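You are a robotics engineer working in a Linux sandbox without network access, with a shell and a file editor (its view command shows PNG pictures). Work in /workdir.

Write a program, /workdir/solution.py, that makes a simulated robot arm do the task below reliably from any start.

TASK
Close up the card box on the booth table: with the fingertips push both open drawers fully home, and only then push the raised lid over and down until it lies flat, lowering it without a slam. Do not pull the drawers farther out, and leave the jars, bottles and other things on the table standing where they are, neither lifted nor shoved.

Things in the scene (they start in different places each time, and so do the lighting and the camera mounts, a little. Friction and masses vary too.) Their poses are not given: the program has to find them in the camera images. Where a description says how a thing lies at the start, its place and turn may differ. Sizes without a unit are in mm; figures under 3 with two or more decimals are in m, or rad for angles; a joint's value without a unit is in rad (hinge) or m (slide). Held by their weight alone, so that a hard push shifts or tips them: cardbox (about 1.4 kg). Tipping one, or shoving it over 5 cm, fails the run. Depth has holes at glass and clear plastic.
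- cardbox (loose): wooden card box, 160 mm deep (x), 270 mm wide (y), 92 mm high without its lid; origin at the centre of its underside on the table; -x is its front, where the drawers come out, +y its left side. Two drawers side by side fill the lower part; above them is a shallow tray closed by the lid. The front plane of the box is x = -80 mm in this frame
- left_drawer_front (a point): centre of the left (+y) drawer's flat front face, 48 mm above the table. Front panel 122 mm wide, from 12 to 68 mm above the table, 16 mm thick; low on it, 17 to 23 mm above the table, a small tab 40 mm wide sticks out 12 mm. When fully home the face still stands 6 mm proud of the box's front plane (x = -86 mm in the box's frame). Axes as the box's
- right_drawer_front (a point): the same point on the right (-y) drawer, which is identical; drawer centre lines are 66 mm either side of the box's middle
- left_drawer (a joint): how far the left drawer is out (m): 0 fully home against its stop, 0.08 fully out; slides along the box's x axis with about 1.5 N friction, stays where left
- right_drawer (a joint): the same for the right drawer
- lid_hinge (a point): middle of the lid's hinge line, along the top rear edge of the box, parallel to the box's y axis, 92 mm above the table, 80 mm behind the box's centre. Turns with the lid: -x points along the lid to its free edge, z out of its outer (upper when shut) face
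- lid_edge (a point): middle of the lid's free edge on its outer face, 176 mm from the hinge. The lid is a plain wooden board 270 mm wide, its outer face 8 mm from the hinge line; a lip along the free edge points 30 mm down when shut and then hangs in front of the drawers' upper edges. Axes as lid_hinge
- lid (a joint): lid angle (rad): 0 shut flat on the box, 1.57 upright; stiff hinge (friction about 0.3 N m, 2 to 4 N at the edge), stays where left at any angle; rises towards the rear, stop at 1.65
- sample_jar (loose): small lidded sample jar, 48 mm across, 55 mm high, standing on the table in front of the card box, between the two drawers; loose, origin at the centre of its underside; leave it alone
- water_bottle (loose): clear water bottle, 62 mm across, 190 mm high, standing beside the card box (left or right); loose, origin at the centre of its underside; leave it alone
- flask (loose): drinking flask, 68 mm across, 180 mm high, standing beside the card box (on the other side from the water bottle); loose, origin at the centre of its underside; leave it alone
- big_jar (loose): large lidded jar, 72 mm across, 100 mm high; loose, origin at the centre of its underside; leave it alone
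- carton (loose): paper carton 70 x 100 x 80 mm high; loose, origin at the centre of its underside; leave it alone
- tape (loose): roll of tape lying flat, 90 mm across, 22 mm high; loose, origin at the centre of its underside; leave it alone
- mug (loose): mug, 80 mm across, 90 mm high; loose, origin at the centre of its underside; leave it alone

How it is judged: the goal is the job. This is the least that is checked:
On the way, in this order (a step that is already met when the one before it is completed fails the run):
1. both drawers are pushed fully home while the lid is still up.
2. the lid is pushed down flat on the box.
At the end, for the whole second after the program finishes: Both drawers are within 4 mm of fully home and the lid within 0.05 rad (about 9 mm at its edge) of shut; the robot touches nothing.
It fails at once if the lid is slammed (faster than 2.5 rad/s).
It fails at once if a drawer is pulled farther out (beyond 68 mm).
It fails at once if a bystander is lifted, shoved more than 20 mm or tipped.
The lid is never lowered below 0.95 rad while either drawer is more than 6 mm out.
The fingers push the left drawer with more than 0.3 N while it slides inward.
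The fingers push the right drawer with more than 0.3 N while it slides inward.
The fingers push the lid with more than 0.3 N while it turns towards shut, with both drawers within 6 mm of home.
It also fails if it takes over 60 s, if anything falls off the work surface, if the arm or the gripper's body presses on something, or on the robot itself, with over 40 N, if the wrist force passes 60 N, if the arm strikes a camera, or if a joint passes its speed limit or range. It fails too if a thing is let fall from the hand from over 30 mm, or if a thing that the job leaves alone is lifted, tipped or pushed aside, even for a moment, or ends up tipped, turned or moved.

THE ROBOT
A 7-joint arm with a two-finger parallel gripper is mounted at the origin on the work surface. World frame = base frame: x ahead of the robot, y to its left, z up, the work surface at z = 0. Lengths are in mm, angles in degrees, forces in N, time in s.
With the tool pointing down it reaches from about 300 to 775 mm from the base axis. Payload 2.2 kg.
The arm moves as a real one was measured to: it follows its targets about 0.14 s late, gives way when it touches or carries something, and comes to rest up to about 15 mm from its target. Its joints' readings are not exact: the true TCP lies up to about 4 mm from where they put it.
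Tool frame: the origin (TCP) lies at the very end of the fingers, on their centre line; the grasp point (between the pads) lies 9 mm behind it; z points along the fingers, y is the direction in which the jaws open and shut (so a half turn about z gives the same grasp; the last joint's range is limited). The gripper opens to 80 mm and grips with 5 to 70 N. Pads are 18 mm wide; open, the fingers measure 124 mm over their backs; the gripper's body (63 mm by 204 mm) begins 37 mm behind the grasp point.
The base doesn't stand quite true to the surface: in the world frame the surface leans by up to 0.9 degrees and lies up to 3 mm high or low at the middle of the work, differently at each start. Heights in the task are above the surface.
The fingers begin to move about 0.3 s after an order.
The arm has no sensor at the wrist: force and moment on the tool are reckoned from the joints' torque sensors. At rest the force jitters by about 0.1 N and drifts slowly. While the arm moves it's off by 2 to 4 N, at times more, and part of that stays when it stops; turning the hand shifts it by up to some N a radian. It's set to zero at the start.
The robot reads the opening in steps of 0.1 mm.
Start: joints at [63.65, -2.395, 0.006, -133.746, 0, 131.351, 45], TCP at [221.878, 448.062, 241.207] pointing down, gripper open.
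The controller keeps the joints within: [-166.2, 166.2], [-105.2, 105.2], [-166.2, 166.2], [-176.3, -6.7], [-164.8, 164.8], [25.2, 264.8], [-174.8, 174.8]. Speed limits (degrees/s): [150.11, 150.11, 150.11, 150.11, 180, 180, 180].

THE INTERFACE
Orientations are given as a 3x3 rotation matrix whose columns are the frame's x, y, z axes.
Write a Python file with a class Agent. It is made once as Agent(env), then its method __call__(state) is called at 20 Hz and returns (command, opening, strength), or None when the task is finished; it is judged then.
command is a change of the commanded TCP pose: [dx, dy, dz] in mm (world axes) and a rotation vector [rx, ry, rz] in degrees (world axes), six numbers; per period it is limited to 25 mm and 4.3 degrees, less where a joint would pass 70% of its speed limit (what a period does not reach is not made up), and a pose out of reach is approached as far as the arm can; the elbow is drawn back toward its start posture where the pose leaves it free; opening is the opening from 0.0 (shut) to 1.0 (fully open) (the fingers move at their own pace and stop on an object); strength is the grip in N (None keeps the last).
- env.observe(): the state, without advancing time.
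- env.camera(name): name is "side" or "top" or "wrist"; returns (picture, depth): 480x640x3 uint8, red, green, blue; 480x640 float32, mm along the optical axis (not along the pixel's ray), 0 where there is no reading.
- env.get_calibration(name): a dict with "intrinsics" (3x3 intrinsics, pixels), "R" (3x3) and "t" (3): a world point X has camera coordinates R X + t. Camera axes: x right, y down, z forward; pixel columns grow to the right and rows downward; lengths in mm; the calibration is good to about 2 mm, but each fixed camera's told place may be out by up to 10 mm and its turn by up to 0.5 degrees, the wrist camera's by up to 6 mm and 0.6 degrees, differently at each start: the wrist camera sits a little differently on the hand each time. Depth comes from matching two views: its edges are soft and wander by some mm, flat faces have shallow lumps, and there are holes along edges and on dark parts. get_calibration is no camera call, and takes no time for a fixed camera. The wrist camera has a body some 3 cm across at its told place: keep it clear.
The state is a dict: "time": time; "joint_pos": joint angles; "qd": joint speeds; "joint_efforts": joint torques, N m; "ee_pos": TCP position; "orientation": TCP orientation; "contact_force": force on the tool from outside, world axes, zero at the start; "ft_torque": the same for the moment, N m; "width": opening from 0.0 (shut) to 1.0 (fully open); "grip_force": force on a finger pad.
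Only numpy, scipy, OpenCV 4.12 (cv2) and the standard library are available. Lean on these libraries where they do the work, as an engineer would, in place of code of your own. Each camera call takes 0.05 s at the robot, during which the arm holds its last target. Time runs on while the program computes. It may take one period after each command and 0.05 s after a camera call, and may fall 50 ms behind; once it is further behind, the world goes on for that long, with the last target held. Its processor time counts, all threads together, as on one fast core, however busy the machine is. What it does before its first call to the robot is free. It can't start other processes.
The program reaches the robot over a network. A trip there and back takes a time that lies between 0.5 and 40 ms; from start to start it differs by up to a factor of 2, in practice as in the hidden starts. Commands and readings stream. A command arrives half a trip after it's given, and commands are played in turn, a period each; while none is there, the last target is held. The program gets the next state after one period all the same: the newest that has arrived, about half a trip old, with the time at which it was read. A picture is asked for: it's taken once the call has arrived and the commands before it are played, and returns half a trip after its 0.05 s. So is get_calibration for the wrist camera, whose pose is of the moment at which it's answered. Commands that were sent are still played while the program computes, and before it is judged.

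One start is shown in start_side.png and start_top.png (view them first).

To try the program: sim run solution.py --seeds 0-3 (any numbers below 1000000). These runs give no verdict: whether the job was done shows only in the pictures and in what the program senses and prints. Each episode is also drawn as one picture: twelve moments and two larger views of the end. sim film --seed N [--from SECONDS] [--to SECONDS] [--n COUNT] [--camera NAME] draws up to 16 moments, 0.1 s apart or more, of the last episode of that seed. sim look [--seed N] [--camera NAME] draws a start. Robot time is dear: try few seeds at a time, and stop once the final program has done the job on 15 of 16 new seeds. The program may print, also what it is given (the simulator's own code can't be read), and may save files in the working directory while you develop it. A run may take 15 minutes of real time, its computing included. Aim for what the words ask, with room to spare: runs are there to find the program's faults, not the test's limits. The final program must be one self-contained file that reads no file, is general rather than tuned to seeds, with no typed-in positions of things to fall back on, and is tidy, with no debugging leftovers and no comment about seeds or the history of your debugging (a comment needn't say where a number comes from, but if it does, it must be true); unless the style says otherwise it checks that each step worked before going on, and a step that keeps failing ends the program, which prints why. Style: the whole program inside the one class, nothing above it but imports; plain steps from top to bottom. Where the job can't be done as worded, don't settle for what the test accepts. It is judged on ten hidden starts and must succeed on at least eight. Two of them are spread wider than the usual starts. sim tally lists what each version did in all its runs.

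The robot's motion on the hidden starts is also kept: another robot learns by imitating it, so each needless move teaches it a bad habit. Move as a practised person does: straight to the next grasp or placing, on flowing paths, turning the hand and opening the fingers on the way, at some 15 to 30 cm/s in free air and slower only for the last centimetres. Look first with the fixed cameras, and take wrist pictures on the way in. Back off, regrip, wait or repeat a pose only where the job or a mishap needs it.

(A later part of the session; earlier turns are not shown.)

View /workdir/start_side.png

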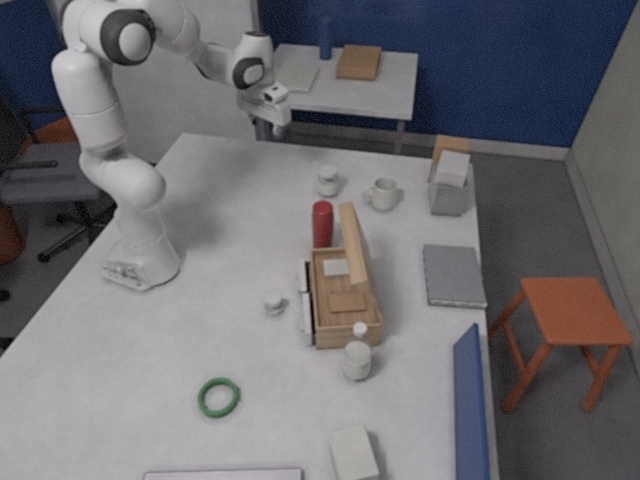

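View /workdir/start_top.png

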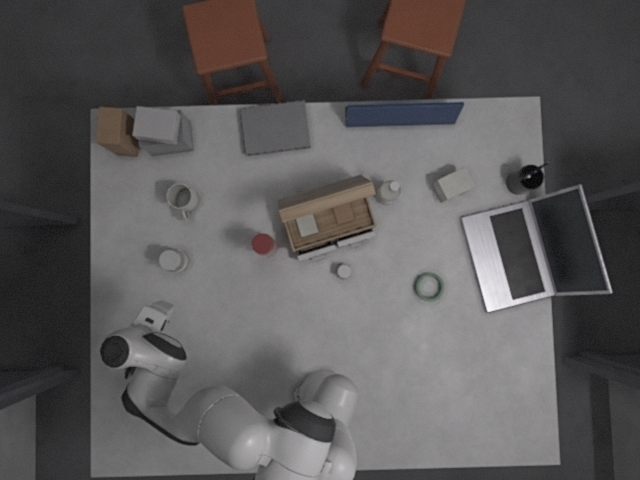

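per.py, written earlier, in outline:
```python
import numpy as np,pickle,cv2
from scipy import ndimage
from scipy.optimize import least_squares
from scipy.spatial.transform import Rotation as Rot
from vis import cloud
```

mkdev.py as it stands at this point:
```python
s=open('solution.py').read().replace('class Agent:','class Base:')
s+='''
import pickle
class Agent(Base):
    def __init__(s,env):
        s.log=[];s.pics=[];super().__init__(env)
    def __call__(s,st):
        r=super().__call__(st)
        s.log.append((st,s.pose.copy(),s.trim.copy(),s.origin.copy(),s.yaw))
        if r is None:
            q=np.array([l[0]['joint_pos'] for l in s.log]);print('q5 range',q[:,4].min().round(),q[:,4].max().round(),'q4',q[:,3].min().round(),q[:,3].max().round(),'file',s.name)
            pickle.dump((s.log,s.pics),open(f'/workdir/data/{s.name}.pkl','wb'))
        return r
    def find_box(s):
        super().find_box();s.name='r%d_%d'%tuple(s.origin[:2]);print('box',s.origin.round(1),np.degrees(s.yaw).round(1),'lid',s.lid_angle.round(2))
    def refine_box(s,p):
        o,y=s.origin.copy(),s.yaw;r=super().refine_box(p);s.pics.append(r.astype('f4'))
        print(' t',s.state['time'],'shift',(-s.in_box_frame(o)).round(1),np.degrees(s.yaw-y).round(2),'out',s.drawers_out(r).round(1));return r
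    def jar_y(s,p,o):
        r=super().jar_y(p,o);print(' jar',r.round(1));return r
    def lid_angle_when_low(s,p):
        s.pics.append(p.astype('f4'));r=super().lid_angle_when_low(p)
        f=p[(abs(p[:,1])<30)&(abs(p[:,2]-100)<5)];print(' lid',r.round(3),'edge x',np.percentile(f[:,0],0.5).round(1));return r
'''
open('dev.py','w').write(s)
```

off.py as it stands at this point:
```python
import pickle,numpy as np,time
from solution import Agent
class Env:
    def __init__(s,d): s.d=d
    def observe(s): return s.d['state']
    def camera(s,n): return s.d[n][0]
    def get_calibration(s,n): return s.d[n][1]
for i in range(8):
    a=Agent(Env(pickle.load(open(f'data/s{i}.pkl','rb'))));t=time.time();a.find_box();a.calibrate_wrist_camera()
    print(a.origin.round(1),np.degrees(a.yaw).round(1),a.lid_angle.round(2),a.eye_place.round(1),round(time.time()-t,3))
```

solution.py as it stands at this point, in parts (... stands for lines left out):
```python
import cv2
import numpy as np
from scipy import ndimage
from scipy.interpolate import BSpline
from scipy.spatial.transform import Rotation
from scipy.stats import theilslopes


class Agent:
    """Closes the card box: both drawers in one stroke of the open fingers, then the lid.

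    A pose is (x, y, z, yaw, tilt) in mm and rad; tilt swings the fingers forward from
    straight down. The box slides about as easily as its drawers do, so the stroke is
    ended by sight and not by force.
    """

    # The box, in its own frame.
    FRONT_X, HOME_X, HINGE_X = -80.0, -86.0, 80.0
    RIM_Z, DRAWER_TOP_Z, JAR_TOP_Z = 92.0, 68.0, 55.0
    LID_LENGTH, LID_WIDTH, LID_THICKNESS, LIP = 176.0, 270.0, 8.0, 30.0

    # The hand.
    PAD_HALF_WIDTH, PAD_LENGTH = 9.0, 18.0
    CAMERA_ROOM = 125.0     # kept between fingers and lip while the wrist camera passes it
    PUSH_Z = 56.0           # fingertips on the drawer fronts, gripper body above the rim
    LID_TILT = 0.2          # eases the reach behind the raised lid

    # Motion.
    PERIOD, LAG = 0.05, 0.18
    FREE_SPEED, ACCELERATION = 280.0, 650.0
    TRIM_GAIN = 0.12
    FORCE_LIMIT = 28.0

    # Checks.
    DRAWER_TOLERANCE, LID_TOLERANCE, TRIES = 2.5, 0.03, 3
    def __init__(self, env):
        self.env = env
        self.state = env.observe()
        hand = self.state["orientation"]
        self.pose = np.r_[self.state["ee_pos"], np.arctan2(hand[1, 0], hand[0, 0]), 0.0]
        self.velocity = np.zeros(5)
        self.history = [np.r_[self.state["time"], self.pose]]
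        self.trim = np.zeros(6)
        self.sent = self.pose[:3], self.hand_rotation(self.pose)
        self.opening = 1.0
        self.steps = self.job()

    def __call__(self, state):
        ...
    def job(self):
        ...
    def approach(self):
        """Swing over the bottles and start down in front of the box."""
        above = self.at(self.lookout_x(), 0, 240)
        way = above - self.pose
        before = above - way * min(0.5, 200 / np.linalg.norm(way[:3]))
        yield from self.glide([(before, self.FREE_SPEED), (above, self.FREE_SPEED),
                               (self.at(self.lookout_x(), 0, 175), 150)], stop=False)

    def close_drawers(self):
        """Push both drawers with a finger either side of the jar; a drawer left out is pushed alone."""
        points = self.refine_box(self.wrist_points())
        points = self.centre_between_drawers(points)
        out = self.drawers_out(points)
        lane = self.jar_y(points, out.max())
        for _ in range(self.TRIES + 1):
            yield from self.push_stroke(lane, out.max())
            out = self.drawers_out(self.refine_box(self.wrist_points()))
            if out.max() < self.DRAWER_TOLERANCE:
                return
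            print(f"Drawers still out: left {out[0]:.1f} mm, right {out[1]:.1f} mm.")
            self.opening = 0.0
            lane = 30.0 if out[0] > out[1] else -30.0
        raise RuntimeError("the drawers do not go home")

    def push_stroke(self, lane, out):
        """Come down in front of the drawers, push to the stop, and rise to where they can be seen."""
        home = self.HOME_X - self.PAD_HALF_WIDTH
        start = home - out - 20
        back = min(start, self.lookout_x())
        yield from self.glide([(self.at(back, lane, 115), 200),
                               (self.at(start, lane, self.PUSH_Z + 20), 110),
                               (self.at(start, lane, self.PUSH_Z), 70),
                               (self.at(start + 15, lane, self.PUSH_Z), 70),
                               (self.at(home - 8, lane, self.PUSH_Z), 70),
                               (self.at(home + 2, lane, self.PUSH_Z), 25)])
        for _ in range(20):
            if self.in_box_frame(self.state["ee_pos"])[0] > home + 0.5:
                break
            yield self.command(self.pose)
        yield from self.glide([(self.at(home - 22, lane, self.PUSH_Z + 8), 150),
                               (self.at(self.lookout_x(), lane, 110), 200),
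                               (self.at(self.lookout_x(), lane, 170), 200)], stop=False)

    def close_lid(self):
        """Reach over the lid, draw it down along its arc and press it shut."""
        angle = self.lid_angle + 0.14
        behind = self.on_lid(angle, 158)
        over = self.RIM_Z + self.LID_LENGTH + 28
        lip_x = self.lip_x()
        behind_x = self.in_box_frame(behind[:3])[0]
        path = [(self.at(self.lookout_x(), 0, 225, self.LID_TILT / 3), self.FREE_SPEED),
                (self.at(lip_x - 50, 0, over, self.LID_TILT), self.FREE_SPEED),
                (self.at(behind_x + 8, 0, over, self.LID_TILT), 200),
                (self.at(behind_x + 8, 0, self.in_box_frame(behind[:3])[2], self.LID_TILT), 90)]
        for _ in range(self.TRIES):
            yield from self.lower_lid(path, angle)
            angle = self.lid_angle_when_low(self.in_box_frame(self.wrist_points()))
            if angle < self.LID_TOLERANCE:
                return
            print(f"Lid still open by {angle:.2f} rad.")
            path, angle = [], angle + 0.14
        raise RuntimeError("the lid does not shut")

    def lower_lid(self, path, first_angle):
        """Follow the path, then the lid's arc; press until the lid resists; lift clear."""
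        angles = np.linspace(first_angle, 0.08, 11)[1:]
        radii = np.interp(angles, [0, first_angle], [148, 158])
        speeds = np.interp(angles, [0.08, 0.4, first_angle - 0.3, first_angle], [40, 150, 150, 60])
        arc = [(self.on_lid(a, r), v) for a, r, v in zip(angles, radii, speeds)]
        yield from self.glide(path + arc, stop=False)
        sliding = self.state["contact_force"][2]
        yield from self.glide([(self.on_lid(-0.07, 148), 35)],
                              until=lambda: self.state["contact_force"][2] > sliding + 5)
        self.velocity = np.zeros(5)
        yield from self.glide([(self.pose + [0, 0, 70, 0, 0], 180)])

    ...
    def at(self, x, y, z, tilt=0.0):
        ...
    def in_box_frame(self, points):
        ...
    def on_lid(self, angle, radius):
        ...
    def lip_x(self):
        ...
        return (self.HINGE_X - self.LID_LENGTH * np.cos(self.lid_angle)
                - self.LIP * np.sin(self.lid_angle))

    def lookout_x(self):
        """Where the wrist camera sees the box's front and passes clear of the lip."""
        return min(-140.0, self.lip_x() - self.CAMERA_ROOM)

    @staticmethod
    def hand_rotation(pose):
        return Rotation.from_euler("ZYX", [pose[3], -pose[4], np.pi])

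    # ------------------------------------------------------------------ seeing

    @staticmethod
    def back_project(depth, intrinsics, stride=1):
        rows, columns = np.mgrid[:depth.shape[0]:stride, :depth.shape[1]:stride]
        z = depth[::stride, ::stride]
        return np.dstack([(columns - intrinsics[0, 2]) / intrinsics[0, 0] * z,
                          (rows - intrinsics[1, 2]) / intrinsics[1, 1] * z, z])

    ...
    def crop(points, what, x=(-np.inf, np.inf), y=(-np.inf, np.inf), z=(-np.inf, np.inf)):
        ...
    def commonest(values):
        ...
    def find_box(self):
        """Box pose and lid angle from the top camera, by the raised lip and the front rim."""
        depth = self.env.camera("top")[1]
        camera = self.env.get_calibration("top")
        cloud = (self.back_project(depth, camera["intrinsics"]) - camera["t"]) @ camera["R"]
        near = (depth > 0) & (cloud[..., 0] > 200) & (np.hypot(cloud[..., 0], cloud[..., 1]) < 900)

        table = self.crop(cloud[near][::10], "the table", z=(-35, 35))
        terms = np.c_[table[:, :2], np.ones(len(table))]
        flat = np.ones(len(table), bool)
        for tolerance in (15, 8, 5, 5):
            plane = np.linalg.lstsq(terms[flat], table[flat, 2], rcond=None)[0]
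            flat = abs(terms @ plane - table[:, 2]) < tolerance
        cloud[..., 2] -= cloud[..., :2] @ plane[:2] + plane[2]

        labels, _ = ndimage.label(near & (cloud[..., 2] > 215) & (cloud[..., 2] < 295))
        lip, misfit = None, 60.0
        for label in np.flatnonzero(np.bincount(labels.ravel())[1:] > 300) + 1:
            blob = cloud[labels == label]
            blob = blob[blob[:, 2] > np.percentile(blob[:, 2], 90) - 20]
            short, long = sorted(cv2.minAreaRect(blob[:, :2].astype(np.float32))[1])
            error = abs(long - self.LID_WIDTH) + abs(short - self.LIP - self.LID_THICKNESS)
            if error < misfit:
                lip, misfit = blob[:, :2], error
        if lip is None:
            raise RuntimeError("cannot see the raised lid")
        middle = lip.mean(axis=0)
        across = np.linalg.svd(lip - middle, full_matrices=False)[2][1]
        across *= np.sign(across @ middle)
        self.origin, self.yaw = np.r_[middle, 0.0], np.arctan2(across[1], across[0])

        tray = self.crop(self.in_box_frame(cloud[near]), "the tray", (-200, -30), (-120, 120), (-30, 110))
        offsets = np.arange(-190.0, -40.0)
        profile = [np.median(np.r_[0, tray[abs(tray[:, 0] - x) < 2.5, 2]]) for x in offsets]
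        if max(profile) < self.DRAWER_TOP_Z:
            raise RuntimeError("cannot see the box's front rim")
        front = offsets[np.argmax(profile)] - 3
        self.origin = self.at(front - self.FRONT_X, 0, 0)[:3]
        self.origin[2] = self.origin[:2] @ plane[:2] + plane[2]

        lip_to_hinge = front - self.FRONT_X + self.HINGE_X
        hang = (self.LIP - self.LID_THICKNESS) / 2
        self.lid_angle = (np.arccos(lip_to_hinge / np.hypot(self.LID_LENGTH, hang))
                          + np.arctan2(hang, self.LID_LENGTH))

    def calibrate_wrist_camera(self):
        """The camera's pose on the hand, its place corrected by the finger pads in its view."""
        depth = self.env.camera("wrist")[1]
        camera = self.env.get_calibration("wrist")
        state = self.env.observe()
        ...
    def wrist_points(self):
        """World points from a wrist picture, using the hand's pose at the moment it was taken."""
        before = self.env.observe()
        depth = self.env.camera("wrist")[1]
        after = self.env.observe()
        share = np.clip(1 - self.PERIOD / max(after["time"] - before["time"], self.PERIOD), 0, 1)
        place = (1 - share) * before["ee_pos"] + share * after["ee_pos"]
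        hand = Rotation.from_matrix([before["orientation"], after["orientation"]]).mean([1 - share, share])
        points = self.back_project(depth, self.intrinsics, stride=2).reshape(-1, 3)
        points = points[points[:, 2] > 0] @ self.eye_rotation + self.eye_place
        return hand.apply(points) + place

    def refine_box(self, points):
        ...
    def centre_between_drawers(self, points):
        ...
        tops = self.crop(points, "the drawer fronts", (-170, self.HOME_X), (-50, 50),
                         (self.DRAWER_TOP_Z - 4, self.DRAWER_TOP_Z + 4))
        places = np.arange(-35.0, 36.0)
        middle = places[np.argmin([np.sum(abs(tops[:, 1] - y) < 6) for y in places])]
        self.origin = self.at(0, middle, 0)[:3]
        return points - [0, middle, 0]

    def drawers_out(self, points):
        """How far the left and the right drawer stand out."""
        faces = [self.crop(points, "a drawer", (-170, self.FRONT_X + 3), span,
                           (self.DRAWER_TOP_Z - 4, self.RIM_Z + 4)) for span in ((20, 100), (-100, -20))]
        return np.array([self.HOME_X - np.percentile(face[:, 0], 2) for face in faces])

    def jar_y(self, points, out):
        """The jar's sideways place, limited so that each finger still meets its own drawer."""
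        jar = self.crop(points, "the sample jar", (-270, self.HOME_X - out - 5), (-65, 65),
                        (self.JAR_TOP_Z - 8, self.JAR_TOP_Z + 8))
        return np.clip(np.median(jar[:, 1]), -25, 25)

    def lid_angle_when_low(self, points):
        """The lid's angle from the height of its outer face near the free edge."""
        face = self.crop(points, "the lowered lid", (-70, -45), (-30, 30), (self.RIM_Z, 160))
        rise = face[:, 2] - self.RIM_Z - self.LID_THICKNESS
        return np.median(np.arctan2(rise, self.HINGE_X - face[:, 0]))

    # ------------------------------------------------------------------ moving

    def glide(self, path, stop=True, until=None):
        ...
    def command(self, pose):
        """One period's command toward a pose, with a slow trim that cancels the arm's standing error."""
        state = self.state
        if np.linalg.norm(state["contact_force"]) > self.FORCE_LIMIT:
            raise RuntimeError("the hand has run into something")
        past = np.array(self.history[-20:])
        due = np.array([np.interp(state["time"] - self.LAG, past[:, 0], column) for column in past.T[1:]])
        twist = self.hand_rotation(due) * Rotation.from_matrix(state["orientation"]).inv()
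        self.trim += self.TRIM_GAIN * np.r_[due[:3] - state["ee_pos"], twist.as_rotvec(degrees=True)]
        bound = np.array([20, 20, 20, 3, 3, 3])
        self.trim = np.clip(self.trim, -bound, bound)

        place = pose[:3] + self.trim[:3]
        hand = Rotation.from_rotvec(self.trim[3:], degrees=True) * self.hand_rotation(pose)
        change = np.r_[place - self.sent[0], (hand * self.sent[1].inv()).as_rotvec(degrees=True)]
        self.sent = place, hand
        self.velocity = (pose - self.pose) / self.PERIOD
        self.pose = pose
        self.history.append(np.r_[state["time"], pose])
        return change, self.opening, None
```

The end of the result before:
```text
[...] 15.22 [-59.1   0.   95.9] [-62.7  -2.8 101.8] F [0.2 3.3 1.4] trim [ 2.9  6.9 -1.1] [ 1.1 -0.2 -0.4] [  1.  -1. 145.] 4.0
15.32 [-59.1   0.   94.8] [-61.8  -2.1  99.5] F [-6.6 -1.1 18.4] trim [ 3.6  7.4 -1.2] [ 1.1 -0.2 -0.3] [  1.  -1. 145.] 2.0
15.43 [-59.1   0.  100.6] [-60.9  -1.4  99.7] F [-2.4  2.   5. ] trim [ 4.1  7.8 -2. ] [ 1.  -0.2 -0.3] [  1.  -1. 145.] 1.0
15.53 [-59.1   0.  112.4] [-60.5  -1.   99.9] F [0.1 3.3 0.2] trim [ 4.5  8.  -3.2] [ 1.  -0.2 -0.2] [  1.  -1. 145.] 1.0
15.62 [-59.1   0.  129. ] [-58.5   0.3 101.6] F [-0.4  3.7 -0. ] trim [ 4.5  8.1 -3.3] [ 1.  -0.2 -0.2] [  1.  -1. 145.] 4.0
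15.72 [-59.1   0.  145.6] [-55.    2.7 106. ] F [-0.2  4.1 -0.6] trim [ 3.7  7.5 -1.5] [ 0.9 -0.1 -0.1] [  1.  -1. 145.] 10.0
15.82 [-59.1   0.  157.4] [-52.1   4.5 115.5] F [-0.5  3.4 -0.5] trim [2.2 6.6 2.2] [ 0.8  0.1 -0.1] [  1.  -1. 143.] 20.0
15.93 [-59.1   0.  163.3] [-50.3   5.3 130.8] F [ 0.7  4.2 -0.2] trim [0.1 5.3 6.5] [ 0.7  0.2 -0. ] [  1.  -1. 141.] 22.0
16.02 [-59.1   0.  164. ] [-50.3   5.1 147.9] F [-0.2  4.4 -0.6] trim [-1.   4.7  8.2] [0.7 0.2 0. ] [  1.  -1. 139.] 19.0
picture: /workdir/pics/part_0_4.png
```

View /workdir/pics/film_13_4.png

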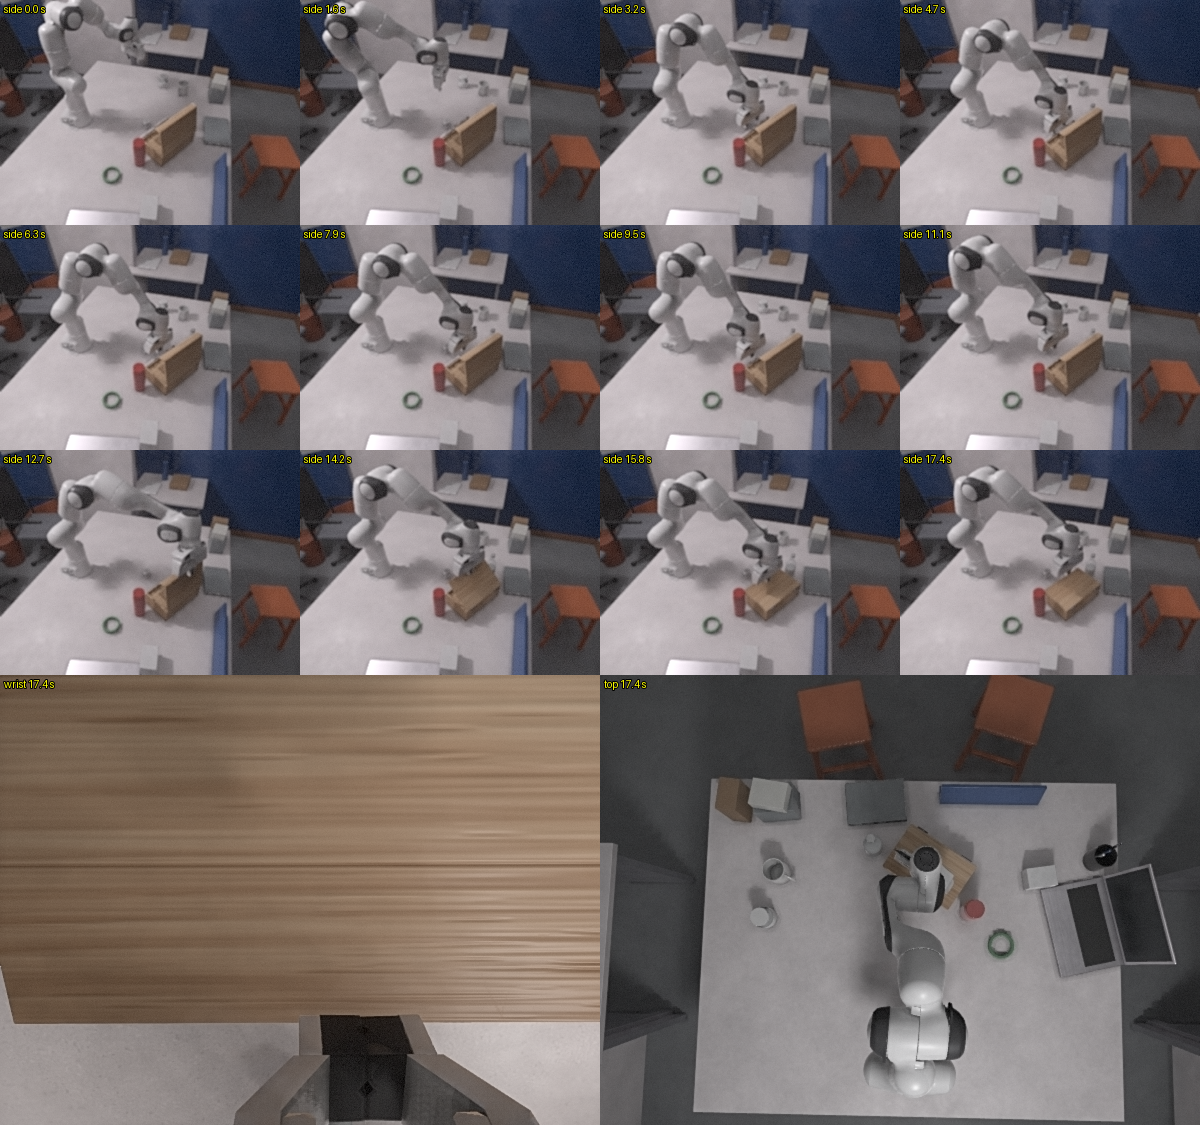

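```bash
cd /workdir; python3 - <<'E'
s=open('solution.py').read()
def rep(a,b):
    global s
    assert s.count(a)==1,a
    s=s.replace(a,b)
def between(a,b,new):
    global s
    i,j=s.index(a),s.index(b);s=s[:i]+new+s[j:]
between('    """Closes the card box','    # The box, in','''    """Closes the card box with shut fingers: one drawer, the other drawer, then the lid.

    The box slides almost as easily as a drawer does. So the drawers are pushed one at
    a time, and each stroke ends where the wrist camera put the stop, not on a force.
    A pose is (x, y, z, yaw, tilt) in mm and rad; tilt swings the fingers forward from
    straight down.
    """

''')
rep('''    RIM_Z, DRAWER_TOP_Z, JAR_TOP_Z = 92.0, 68.0, 55.0
''','''    RIM_Z, DRAWER_TOP_Z = 92.0, 68.0
''')
rep('''
    # The hand.
    PAD_HALF_WIDTH, PAD_LENGTH = 9.0, 18.0
''','''
    # Its neighbours.
    JAR_TOP_Z, JAR_RADIUS, BOTTLE_RADIUS = 55.0, 24.0, 34.0

    # The hand.
    PAD_HALF_WIDTH, PAD_LENGTH, TIP_THICKNESS = 9.0, 18.0, 11.0
    BODY_HALF_WIDTH, BODY_HALF_LENGTH = 31.5, 102.0
''')
rep("    LID_TILT = 0.2 ","    RUN_UP = 20.0           # gap to a drawer front as the fingers come down\n    LID_TILT = 0.2 ")
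rep("PERIOD, LAG = 0.05, 0.18","PERIOD, LAG = 0.05, 0.2")
rep("        self.opening = 1.0\n","")
rep("return change, self.opening, None","return change, 0.0, 20.0")
rep("self.trim += self.TRIM_GAIN * np.r_[","gain = self.TRIM_GAIN / (1 + (np.linalg.norm(self.velocity[:3]) / 120) ** 2)\n        self.trim += gain * np.r_[")
between('    def close_drawers','    def close_lid','''    def close_drawers(self):
        """Push each open drawer home, the farther out first, and look at both on the way up."""
        points = self.centre_between_drawers(self.refine_box(self.wrist_points()))
        out = self.drawers_out(points)
        jar = self.find_jar(points, max(out.values()))
        for _ in range(self.TRIES):
            lane, overtravel = None, 1.5
            for side in sorted(out, key=out.get, reverse=True):
                if out[side] < self.DRAWER_TOLERANCE:
                    continue
                start = self.HOME_X - self.PAD_HALF_WIDTH - out[side] - self.RUN_UP
                last_lane, lane = lane, self.choose_lane(side, start, jar)
                yield from self.push_drawer(start, lane, last_lane, overtravel)
                overtravel += 1.5   # the stroke may have nudged the box back
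            if lane is None:
                return
            yield from self.glide([(self.at(self.HOME_X - 32, lane, self.PUSH_Z + 8), 150),
                                   (self.at(self.lookout_x(), 0.7 * lane, 110), 200),
                                   (self.at(self.lookout_x(), 0.3 * lane, 175), 200)], stop=False)
            origin = self.origin
            out = self.drawers_out(self.refine_box(self.wrist_points()))
            if max(out.values()) < self.DRAWER_TOLERANCE:
                return
            if np.linalg.norm(self.origin - origin) > 20:
                raise RuntimeError("the box slides away instead of the drawer going in")
            print(f"Drawers still out: left {out[1]:.1f} mm, right {out[-1]:.1f} mm.")
        raise RuntimeError("the drawers do not go home")

    def push_drawer(self, start, lane, last_lane, overtravel):
        """Come down in front of a drawer, from above or over from the other drawer, and push it to its stop."""
        home = self.HOME_X - self.PAD_HALF_WIDTH
        if last_lane is None:
            path = [(self.at(min(start, self.lookout_x()), lane, 115), 200)]
        else:
            path = [(self.at(home - 15, last_lane, self.PUSH_Z + 12), 150),
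                    (self.at(start + 5, 0.6 * last_lane, self.PUSH_Z + 32), 170)]
        path += [(self.at(start, lane, self.PUSH_Z + 28), 130),
                 (self.at(start, lane, self.PUSH_Z), 70),
                 (self.at(start + 12, lane, self.PUSH_Z), 70),
                 (self.at(home - 6, lane, self.PUSH_Z), 70),
                 (self.at(home + overtravel, lane, self.PUSH_Z), 25)]
        yield from self.glide(path)
        for _ in range(40):
            if self.in_box_frame(self.state["ee_pos"])[0] > home + overtravel - 1.5:
                return
            yield self.command(self.pose)
        raise RuntimeError("the fingers do not reach the drawer's stop")

''')
rep("[0.08, 0.4, first_angle - 0.3, first_angle], [40, 150, 150, 60])","[0.08, 0.4, 0.9, self.lid_angle], [40, 140, 140, 80])")
rep('''    @staticmethod
    def hand_rotation''','''    def choose_lane(self, side, start, jar):
        """The y at which to push: the fingers clear of the jar, the gripper's body clear of the bottles."""
        lanes = side * np.arange(28.0, 67.0)
        gap_x = max(start - self.PAD_HALF_WIDTH - jar[0], 0)
        room = np.hypot(gap_x, np.maximum(abs(lanes - jar[1]) - self.TIP_THICKNESS, 0)) - self.JAR_RADIUS
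        for x, y in self.bottles:
            gap_x = max(x - (self.HOME_X - self.PAD_HALF_WIDTH + self.BODY_HALF_WIDTH), 0)
            gap_y = np.maximum(abs(lanes - y) - self.BODY_HALF_LENGTH, 0)
            room = np.minimum(room, np.hypot(gap_x, gap_y) - self.BOTTLE_RADIUS)
        return lanes[np.argmax(np.minimum(room, 18))]

    @staticmethod
    def hand_rotation''')
rep('''                          + np.arctan2(hang, self.LID_LENGTH))
''','''                          + np.arctan2(hang, self.LID_LENGTH))

        tops = self.in_box_frame(cloud[near] + [0, 0, self.origin[2]])
        tops = tops[(abs(tops[:, 0]) < 150) & (tops[:, 2] > 168) & (tops[:, 2] < 205)]
        beside = [tops[abs(tops[:, 1] - side * 220) < 62, :2] for side in (1, -1)]
        self.bottles = [np.median(top, axis=0) for top in beside if len(top) > 20]
''')
rep('"""Box pose and lid angle from the top camera, by the raised lip and the front rim."""','"""From the top camera: box pose and lid angle, by the raised lip and the front rim, and the bottles."""')
between('    def drawers_out','    def lid_angle_when_low','''    def drawers_out(self, points):
        """How far the left (1) and the right (-1) drawer stand out."""
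        out = {}
        for side in (1, -1):
            top = self.crop(points, "a drawer", (-170, self.FRONT_X + 3), sorted((20 * side, 100 * side)),
                            (self.DRAWER_TOP_Z - 4, self.RIM_Z + 4))
            out[side] = self.HOME_X - np.percentile(top[:, 0], 2)
        return out

    def find_jar(self, points, out):
        """The sample jar's centre, from its lid in front of the drawers."""
        lid = self.crop(points, "the sample jar", (-270, self.HOME_X - out - 5), (-65, 65),
                        (self.JAR_TOP_Z - 6, self.JAR_TOP_Z + 6))
        return np.percentile(lid[:, 0], 99) - self.JAR_RADIUS, np.median(lid[:, 1])

''')
rep('''        points = points[points[:, 2] > 0] @ self.eye_rotation + self.eye_place
        return hand.apply(points) + place''','''        rays = points[points[:, 2] > 0] @ self.eye_rotation
        past_fingers = rays[:, 0] / rays[:, 2] > (self.eye_place[0] - self.PAD_HALF_WIDTH - 3) / self.eye_place[2]
        return hand.apply(rays[past_fingers] + self.eye_place) + place''')
open('solution.py','w').write(s)
E
cat > mkdev.py <<'E'
s=open('solution.py').read().replace('class Agent:','class Base:')
s+='''
import pickle
class Agent(Base):
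    def __init__(s,env):
        s.log=[];s.pics=[];s.outs=[];super().__init__(env)
    def __call__(s,st):
        r=super().__call__(st)
        s.log.append((st,s.pose.copy(),s.trim.copy(),s.origin.copy(),s.yaw))
        if r is None:
            q=np.array([l[0]['joint_pos'] for l in s.log]);print('q5',q[:,4].min().round(),q[:,4].max().round(),'q4',q[:,3].min().round(),q[:,3].max().round(),'file',s.name)
            pickle.dump((s.log,s.pics),open(f'/workdir/data/{s.name}.pkl','wb'))
            pickle.dump((s.outs,s.jar,s.bottles,s.lid_angle),open(f'/workdir/data/{s.name}.info','wb'))
        return r
    def find_box(s):
        super().find_box();s.name='r%d_%d'%tuple(s.origin[:2]);print('box',s.origin.round(1),np.degrees(s.yaw).round(1),'lid',s.lid_angle.round(2),'bottles',np.round(s.bottles).tolist())
    def refine_box(s,p):
        o,y=s.origin.copy(),s.yaw;r=super().refine_box(p);s.pics.append(r.astype('f4'));s.outs.append(s.drawers_out(r))
        print(' t',s.state['time'],'at',s.in_box_frame(s.state['ee_pos']).round(),'shift',(-s.in_box_frame(o)).round(1),np.degrees(s.yaw-y).round(2),'out',np.round(list(s.outs[-1].values()),1));return r
    def choose_lane(s,a,b,j):
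        s.jar=j;r=super().choose_lane(a,b,j);print(' jar',np.round(j),'lane',r);return r
    def lid_angle_when_low(s,p):
        s.pics.append(p.astype('f4'));r=super().lid_angle_when_low(p)
        f=p[(abs(p[:,1])<30)&(abs(p[:,2]-100)<5)];print(' lid',r.round(3),'edge x',np.percentile(f[:,0],0.5).round(1));return r
'''
open('dev.py','w').write(s)
E
python3 mkdev.py; python3 off.py >/dev/null && sim run dev.py --seeds 3-6
```

```text
seed 3: ran (14.17 s)
  peaks (forces smoothed over 0.04 s; joint_speed as a share of its limit): {'wrist_N': 10.21, 'joint_speed': 0.36}
  printed:
    box [598.6 110.3   6.7] 17.7 lid 1.36 bottles [[-18.0, 198.0], [11.0, -213.0]]
     t 2.2083 at [-156.    4.  212.] shift [ 3.4 -0.9 -5.8] -0.67 out [47.6 34. ]
     jar [-190.  -10.] lane 40.0
     jar [-190.  -10.] lane -49.0
     t 7.7583 at [-128.  -27.  143.] shift [ 2.8 -0.  -0.1] -0.02 out [-0.7 -0.5]
     lid 0.004 edge x -64.6
    Done: both drawers are home and the lid is shut.
    q5 -4.0 6.0 q4 -148.0 -97.0 file r598_110
seed 4: ran (14.32 s, 0.05 s of it while the program computed)
  peaks (forces smoothed over 0.04 s; joint_speed as a share of its limit): {'wrist_N': 10.96, 'joint_speed': 0.31}
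  printed:
    box [581.9 -49.3  -2. ] -32.7 lid 1.41 bottles [[-16.0, 204.0], [-22.0, -199.0]]
     t 2.4083 at [-159.   -5.  199.] shift [7.6 0.7 5.7] 0.56 out [40.3 32.4]
     jar [-197.    9.] lane 47.0
     jar [-197.    9.] lane -28.0
     t 7.8167 at [-129.   -7.  141.] shift [ 2.1 -0.4  1.2] -0.31 out [-0.3  0. ]
     lid 0.001 edge x -63.3
    Done: both drawers are home and the lid is shut.
    q5 -7.0 6.0 q4 -148.0 -100.0 file r581_-49
seed 5: ran (13.77 s, 0.05 s of it while the program computed)
  peaks (forces smoothed over 0.04 s; joint_speed as a share of its limit): {'wrist_N': 10.99, 'joint_speed': 0.31}
  printed:
    box [536.7 -49.7  -7.2] -0.1 lid 1.3 bottles [[-37.0, 203.0], [10.0, -207.0]]
     t 2.5583 at [-153.    5.  199.] shift [ 1.  -1.1  7.7] -0.78 out [21.1 32.9]
     jar [-198.  -11.] lane -31.0
     jar [-198.  -11.] lane 28.0
     t 7.4583 at [-128.   15.  142.] shift [ 2.6  0.4 -0.1] 0.26 out [-0.6  0.2]
     lid -0.002 edge x -61.9
    Done: both drawers are home and the lid is shut.
    q5 -10.0 10.0 q4 -158.0 -116.0 file r536_-49
seed 6: ran (14.67 s)
  peaks (forces smoothed over 0.04 s; joint_speed as a share of its limit): {'wrist_N': 11.74, 'joint_speed': 0.31}
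  printed:
    box [5.999e+02 6.290e+01 5.000e-01] 29.5 lid 1.24 bottles [[-17.0, 207.0], [28.0, -208.0]]
     t 2.4583 at [-156.    8.  201.] shift [ 6.9 -0.5  4. ] -0.36 out [54.1 48.7]
     jar [-191.    7.] lane 59.0
     jar [-191.    7.] lane -42.0
     t 8.4583 at [-131.  -29.  143.] shift [3.3 0.4 1.5] 0.32 out [0.  0.1]
     lid -0.015 edge x -65.5
    Done: both drawers are home and the lid is shut.
    q5 -6.0 7.0 q4 -151.0 -103.0 file r599_62
seed 3 drawn, picture: /workdir/pics/film_17_3.png
seed 4 drawn, picture: /workdir/pics/film_17_4.png
seed 5 drawn, picture: /workdir/pics/film_17_5.png
seed 6 drawn, picture: /workdir/pics/film_17_6.png
4 run
```

```bash
cd /workdir; cat > pl.py <<'E'
import pickle,sys,numpy as np,cv2
from scipy.spatial.transform import Rotation as Rot
rows=[]
for n in sys.argv[1:]:
    log,pics=pickle.load(open(f'data/{n}.pkl','rb'));outs,jar,bot,th=pickle.load(open(f'data/{n}.info','rb'))
    o,y=log[70][3:];R=Rot.from_euler('z',y).as_matrix()
    M=np.array([(l[0]['ee_pos']-o)@R for l in log]);P=np.array([(l[1][:3]-o)@R for l in log]);t=np.array([l[0]['time'] for l in log])
    im=np.full((440,1600,3),255,'u1')
    a=lambda X:np.c_[(X[:,0]+230)*1.4,435-X[:,2]*1.35].astype('i4')
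    b=lambda X:np.c_[500+(X[:,0]+230)*2.6,220-X[:,1]*2.6].astype('i4')
    L=lambda f,X,c:cv2.polylines(im,[f(np.array(X,float))],False,c,1,cv2.LINE_AA)
    c,s=np.cos(th),np.sin(th)
    L(a,[[-80,0,0],[-80,0,92],[80,0,92],[80+8*s,0,92+8*c],[80-176*c+8*s,0,92+176*s+8*c],[80-176*c-30*s,0,92+176*s-30*c]],(0,100,150))
    for sd,v in outs[0].items():
        L(a,[[-86-v,0,12],[-86-v,0,68],[-70-v,0,68]],(0,150,0));L(b,[[-86,5*sd,0],[-86-v,5*sd,0],[-86-v,127*sd,0]],(0,150,0))
    cv2.circle(im,tuple(b(np.array([[*jar,0]]))[0].tolist()),62,(0,0,0));L(a,[[jar[0]-24,0,55],[jar[0]+24,0,55],[jar[0]+24,0,0]],(0,0,0))
    L(a,P,(200,200,200));L(a,M,(0,0,255));k=(M[:,2]<130)&(M[:,0]<-80);L(b,M[k],(0,0,255))
    for p in b(M[k&(M[:,2]<70)]): cv2.circle(im,tuple(p.tolist()),2,(255,0,0))
    v=np.linalg.norm(np.diff(M,axis=0),axis=1)/np.maximum(np.diff(t),.01)
    cv2.polylines(im,[np.c_[950+t[1:]*45,430-v].astype('i4')],False,(0,0,255))
    for h in(100,200,300):im[430-h,950:]=200
    rows.append(im)
    low=k&(M[:,2]<60)&(M[:,0]>-125);print(n,'push z',M[low,2].min().round(1),M[low,2].max().round(1),'max x',[M[low&(sd*M[:,1]>0),0].max().round(1) for sd in(1,-1)])
cv2.imwrite('v.png',np.vstack(rows))
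E
python3 pl.py r598_110 r581_-49 r536_-49 r599_62
```

View /workdir/v.png

View /workdir/pics/film_17_6.png

```text
r598_110 push z 54.2 59.0 max x [np.float64(-93.4), np.float64(-91.9)]
r581_-49 push z 55.0 59.5 max x [np.float64(-93.8), np.float64(-93.0)]
r536_-49 push z 54.5 59.4 max x [np.float64(-93.2), np.float64(-93.4)]
r599_62 push z 55.2 58.9 max x [np.float64(-93.5), np.float64(-91.9)]
```

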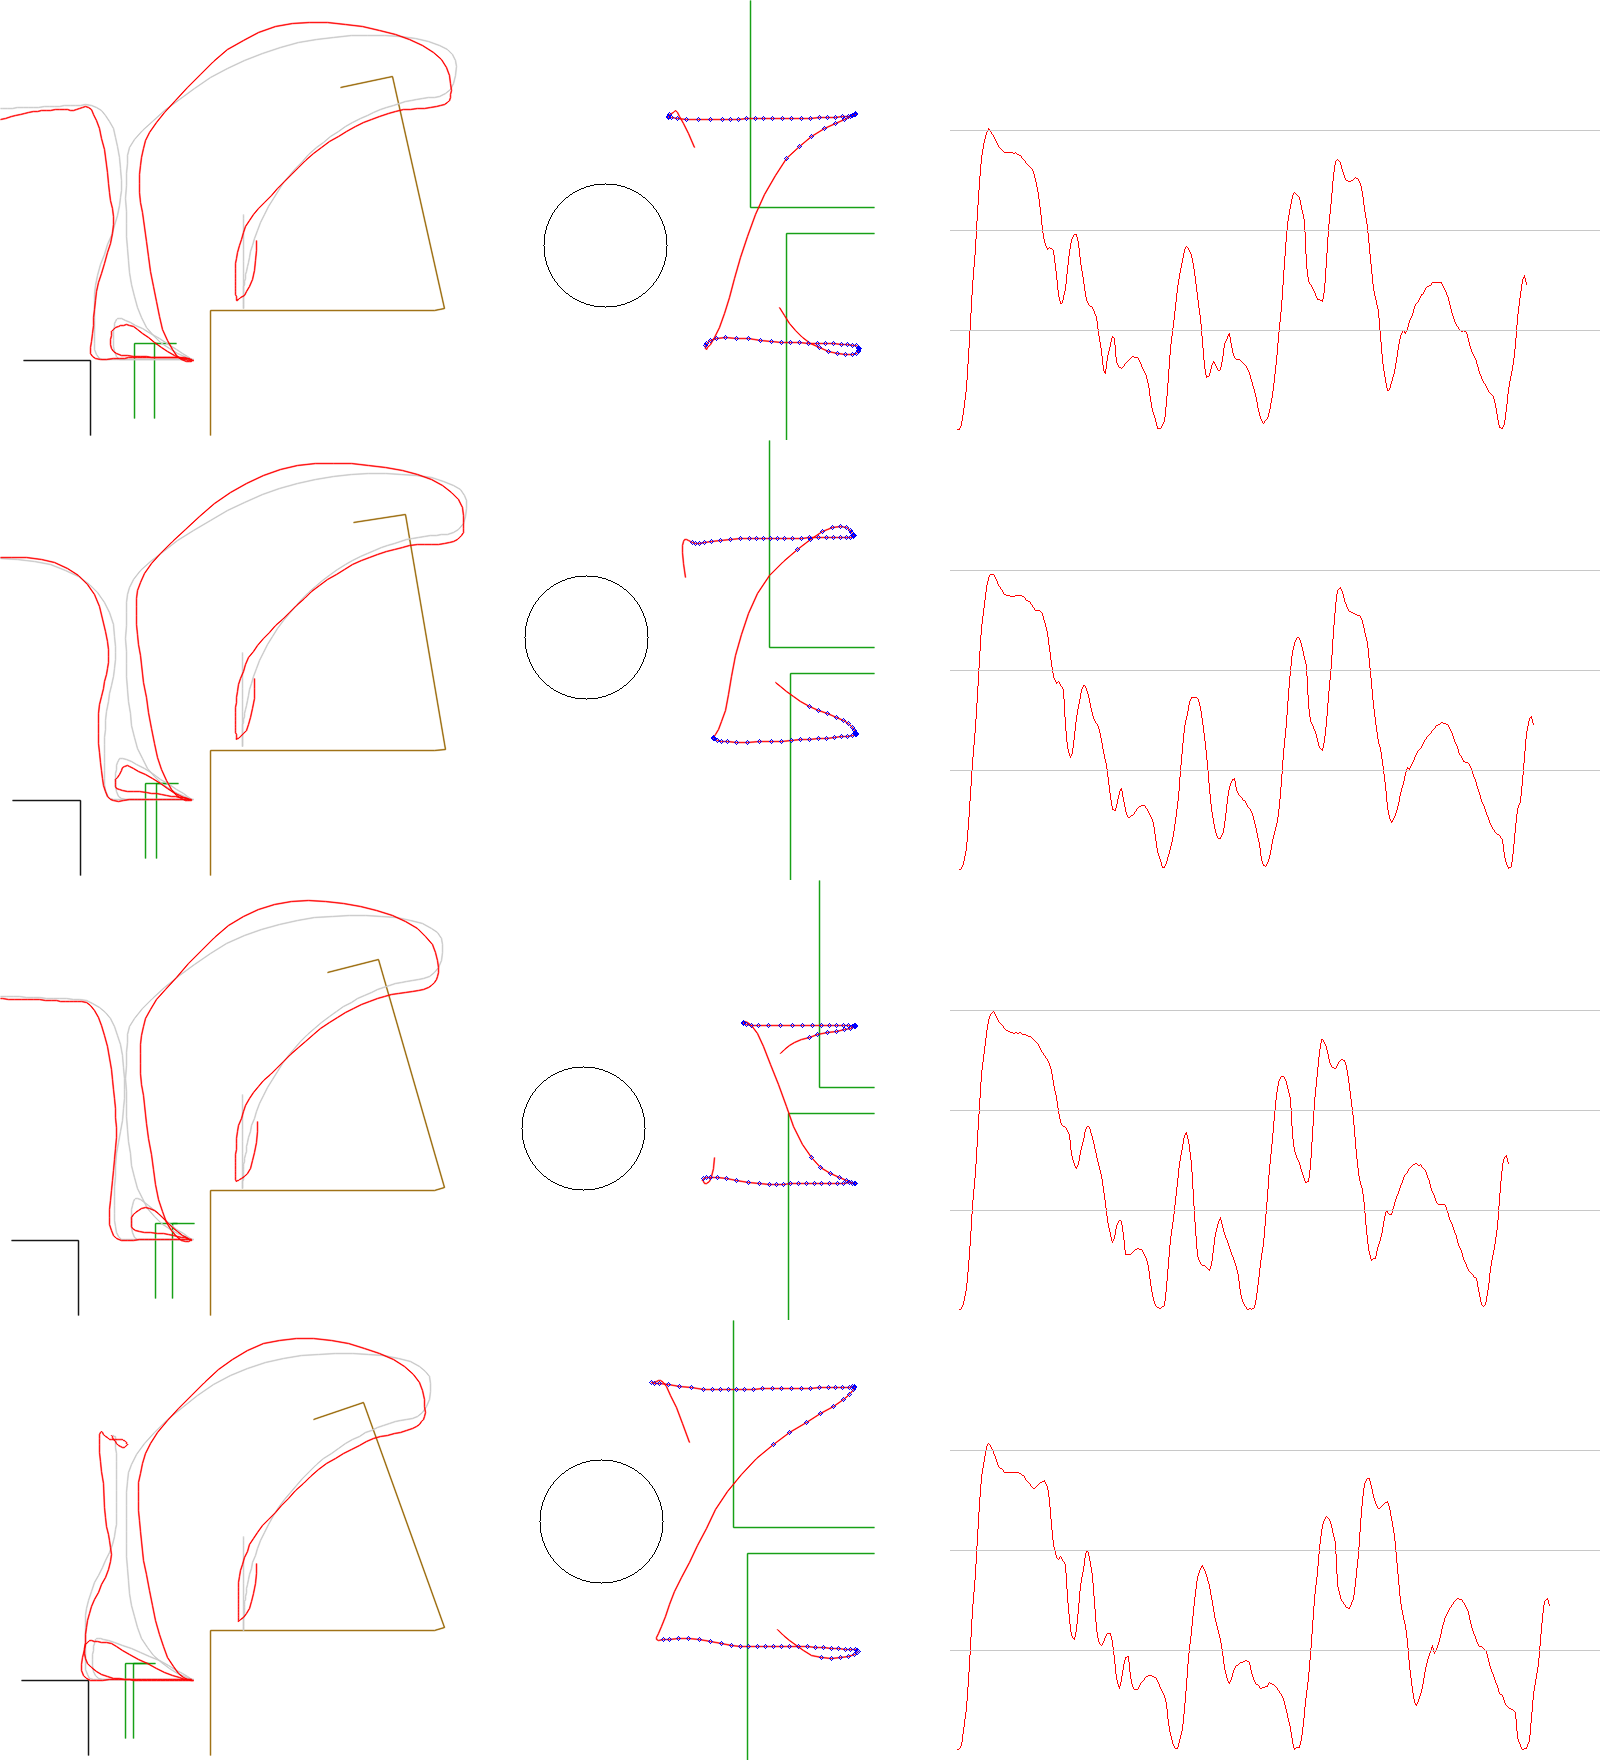

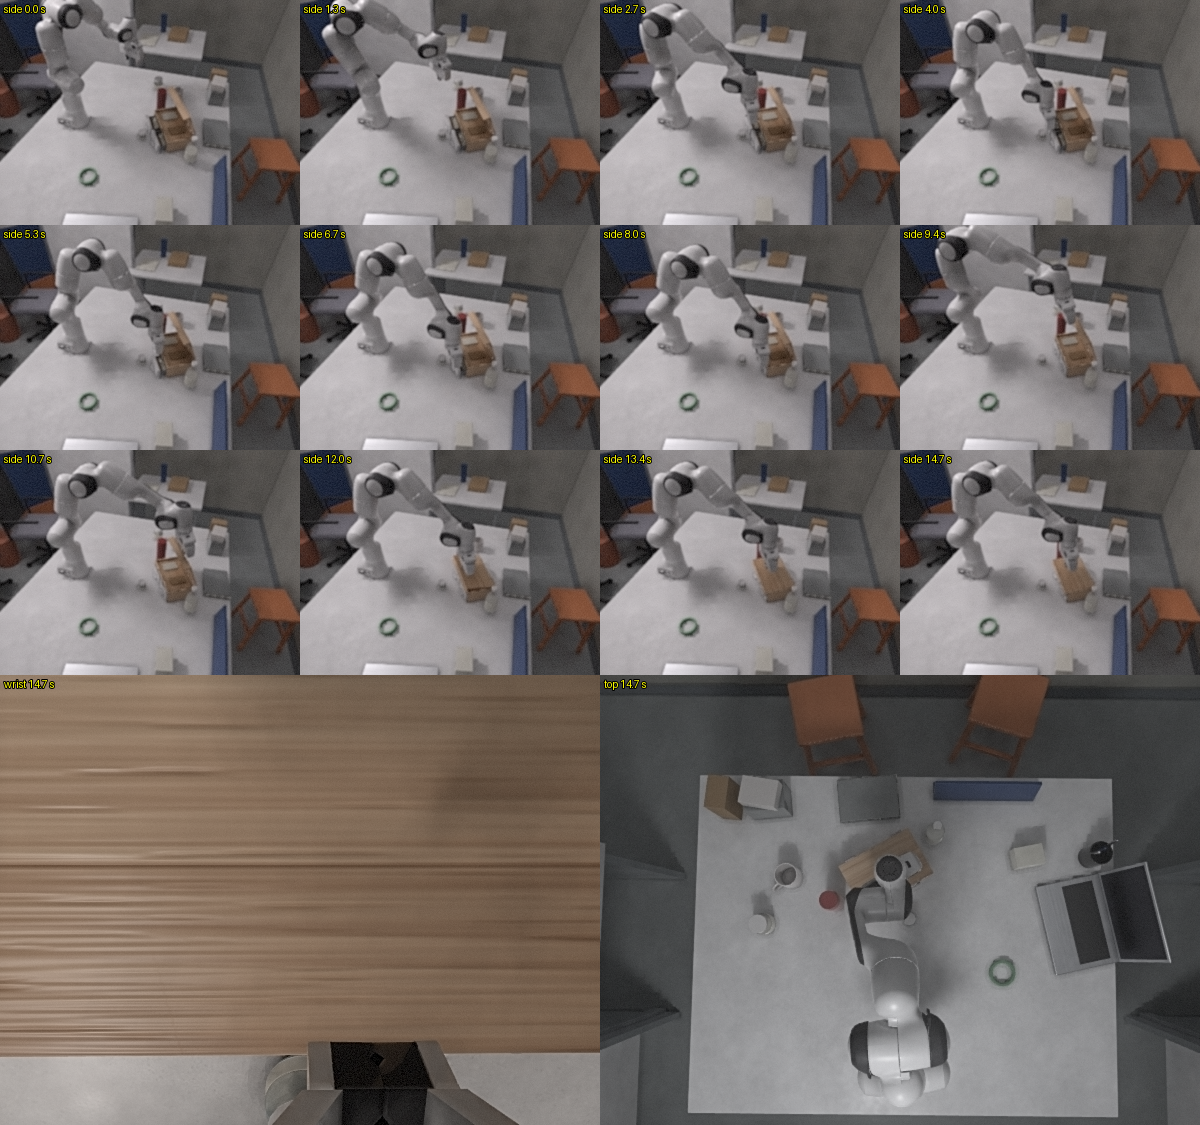

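```bash
cd /workdir; python3 - <<'E'
s=open('solution.py').read()
def rep(a,b):
    global s
    assert s.count(a)==1,a
    s=s.replace(a,b)
rep("(self.at(start + 5, 0.6 * last_lane, self.PUSH_Z + 32), 170)]","(self.at(start + 5, last_lane, self.PUSH_Z + 40), 170)]")
rep("(self.at(start, lane, self.PUSH_Z + 28), 130)","(self.at(start, lane, self.PUSH_Z + 32), 130)")
rep("(-70, -45), (-30, 30)","(-65, -35), (-30, 30)")
open('solution.py','w').write(s)
import pickle,numpy as np
from per import survey,Rot
for i in range(8):
    d=pickle.load(open(f'data/s{i}.pkl','rb'));(im,dep),c=d['top']
    o,yaw,pl,P,size,Q=survey(dep,c);L=(P[dep>0]-o)@Rot.from_euler('z',yaw).as_matrix();L=L[(abs(L[:,1])<120)&(L[:,2]<110)&(L[:,2]>-30)]
    for q in(50,25):
        pr=np.array([np.percentile(np.r_[0,L[abs(L[:,0]-x)<2.5,2]],q) for x in range(-160,-10)]);print(i,q,pr[75:92].max().round(1),pr[95:].max().round(1),pr[:72].max().round(1),np.argmax(pr)-160)
E
```

```text
0 50 81.2 77.3 65.2 -74
0 25 78.1 73.5 63.0 -73
1 50 82.3 78.6 55.7 -76
1 25 80.0 74.2 36.7 -76
2 50 81.9 78.7 49.9 -76
2 25 76.6 74.1 32.6 -76
3 50 80.9 79.2 60.2 -73
3 25 77.7 73.9 52.1 -73
4 50 81.3 78.2 62.3 -75
4 25 78.0 74.2 54.1 -76
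5 50 79.7 78.1 62.5 -76
5 25 75.4 73.9 50.5 -76
6 50 82.2 77.8 64.5 -76
6 25 79.1 73.7 61.4 -76
7 50 81.5 78.3 56.0 -75
7 25 76.8 73.9 35.4 -75
```

```bash
cd /workdir; python3 - <<'E'
s=open('solution.py').read()
def rep(a,b):
    global s
    assert s.count(a)==1,a
    s=s.replace(a,b)
rep("profile = [np.median(np.r_[0, tray[abs(tray[:, 0] - x) < 2.5, 2]]) for x in offsets]","profile = np.array([np.median(np.r_[0, tray[abs(tray[:, 0] - x) < 2.5, 2]]) for x in offsets])")
rep("if max(profile) <","if profile.max() <")
rep("front = offsets[np.argmax(profile)] - 3","front = offsets[np.argmax(profile > profile.max() - 7)]")
open('solution.py','w').write(s)
E
python3 off.py; python3 mkdev.py
python3 - <<'E'
s=open('/workdir/dev.py').read()
s+='''
    n=0;m=0
    def push_drawer(s,a,b,c,d):
        s.n+=1
        yield from super().push_drawer(a,b,c,-9 if s.n==1 else d)
    def on_lid(s,a,r):
        return super().on_lid(max(a,0.12) if s.m<2 else a,r)
    def lower_lid(s,p,a):
        s.m+=1
        yield from super().lower_lid(p,a)
'''
open('/workdir/fault.py','w').write(s)
E
sim run fault.py --seeds 0; sim run dev.py --seeds 7-9
```

```text
[ 630.6 -146.7    2.5] -9.7 1.34 [ 74.8 -16.3 -90.3] 0.067
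[632.5 -17.8  -7.8] 10.9 1.33 [ 74.2 -10.1 -91.7] 0.042
[575.3 130.8   7.3] 7.9 1.38 [ 76.4 -14.7 -93.2] 0.041
[598.6 110.3   6.7] 17.7 1.36 [ 71.3 -14.4 -89.9] 0.042
[581.9 -49.3  -2. ] -32.7 1.41 [ 70.7 -14.2 -96.9] 0.041
[536.7 -49.7  -7.2] -0.1 1.3 [ 68.  -15.6 -95.4] 0.042
[6.008e+02 6.340e+01 5.000e-01] 29.5 1.23 [ 71.7 -15.8 -88.2] 0.041
[602.   93.1   2.9] 8.7 1.2 [ 71.6 -12.2 -90.7] 0.043
seed 0: ran (21.62 s)
  peaks (forces smoothed over 0.04 s; joint_speed as a share of its limit): {'wrist_N': 12.75, 'joint_speed': 0.39}
  printed:
    box [ 630.6 -146.7    2.5] -9.7 lid 1.34 bottles [[-54.0, 216.0], [-44.0, -195.0]]
     t 2.8583 at [-147.    3.  202.] shift [-4.8 -0.2  1.2] -0.17 out [47.5 51.3]
     jar [-191.    1.] lane -47.0
     jar [-191.    1.] lane 50.0
     t 9.4083 at [-124.   25.  141.] shift [ 2.2 -0.4 -0.1] -0.27 out [-0.8  6.2]
    Drawers still out: left -0.8 mm, right 6.2 mm.
     jar [-191.    1.] lane -28.0
     t 13.2583 at [-122.  -14.  139.] shift [ 1.1 -0.   0. ] -0.01 out [-2.2 -1.9]
     lid 0.113 edge x 23.4
    Lid still open by 0.11 rad.
     lid -0.0 edge x -67.0
    Done: both drawers are home and the lid is shut.
    q5 -7.0 11.0 q4 -152.0 -88.0 file r630_-146
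seed 0 drawn, picture: /workdir/pics/film_18_0.png
1 run
seed 7: ran (13.97 s, 0.05 s of it while the program computed)
  peaks (forces smoothed over 0.04 s; joint_speed as a share of its limit): {'wrist_N': 11.76, 'joint_speed': 0.34}
  printed:
    box [602.   93.1   2.9] 8.7 lid 1.2 bottles [[-34.0, 200.0], [-12.0, -199.0]]
     t 2.2583 at [-155.    2.  203.] shift [ 1.7 -0.7  2.2] -0.52 out [29.6 49.5]
     jar [-190.    8.] lane -42.0
     jar [-190.    8.] lane 40.0
     t 7.8583 at [-126.   21.  142.] shift [ 1.5  0.3 -0.2] 0.2 out [-0.3 -0.7]
     lid 0.003 edge x -65.8
    Done: both drawers are home and the lid is shut.
    q5 -4.0 8.0 q4 -148.0 -103.0 file r601_93
seed 8: ran (14.22 s)
  peaks (forces smoothed over 0.04 s; joint_speed as a share of its limit): {'wrist_N': 12.37, 'joint_speed': 0.34}
  printed:
    box [572.3  97.8   4.8] 12.2 lid 1.32 bottles [[-34.0, 201.0], [-20.0, -206.0]]
     t 2.1583 at [-150.    4.  211.] shift [ 1.9 -0.3 -2.7] -0.23 out [49.8 33.4]
     jar [-195.  -10.] lane 38.0
     jar [-195.  -10.] lane -41.0
     t 7.8583 at [-128.  -22.  142.] shift [ 2.6 -0.4 -0.3] -0.27 out [ 0.1 -0. ]
     lid -0.002 edge x -65.9
    Done: both drawers are home and the lid is shut.
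    q5 -5.0 6.0 q4 -153.0 -106.0 file r572_97
seed 9: ran (15.22 s)
  peaks (forces smoothed over 0.04 s; joint_speed as a share of its limit): {'wrist_N': 10.26, 'joint_speed': 0.4}
  printed:
    box [6.455e+02 1.670e+01 6.000e-01] -3.8 lid 1.41 bottles [[-50.0, 199.0], [5.0, -209.0]]
     t 2.4083 at [-143.    0.  202.] shift [-9.5 -0.1  1.5] -0.06 out [44.3 51.5]
     jar [-189.  -11.] lane -63.0
     jar [-189.  -11.] lane 37.0
     t 8.6083 at [-130.   19.  144.] shift [ 4.6  0.4 -0.6] 0.31 out [-0.1 -0.3]
     lid 0.004 edge x -62.3
    Done: both drawers are home and the lid is shut.
    q5 -3.0 9.0 q4 -145.0 -87.0 file r645_16
seed 7 drawn, picture: /workdir/pics/film_21_7.png
seed 8 drawn, picture: /workdir/pics/film_21_8.png
seed 9 drawn, picture: /workdir/pics/film_21_9.png
3 run
```

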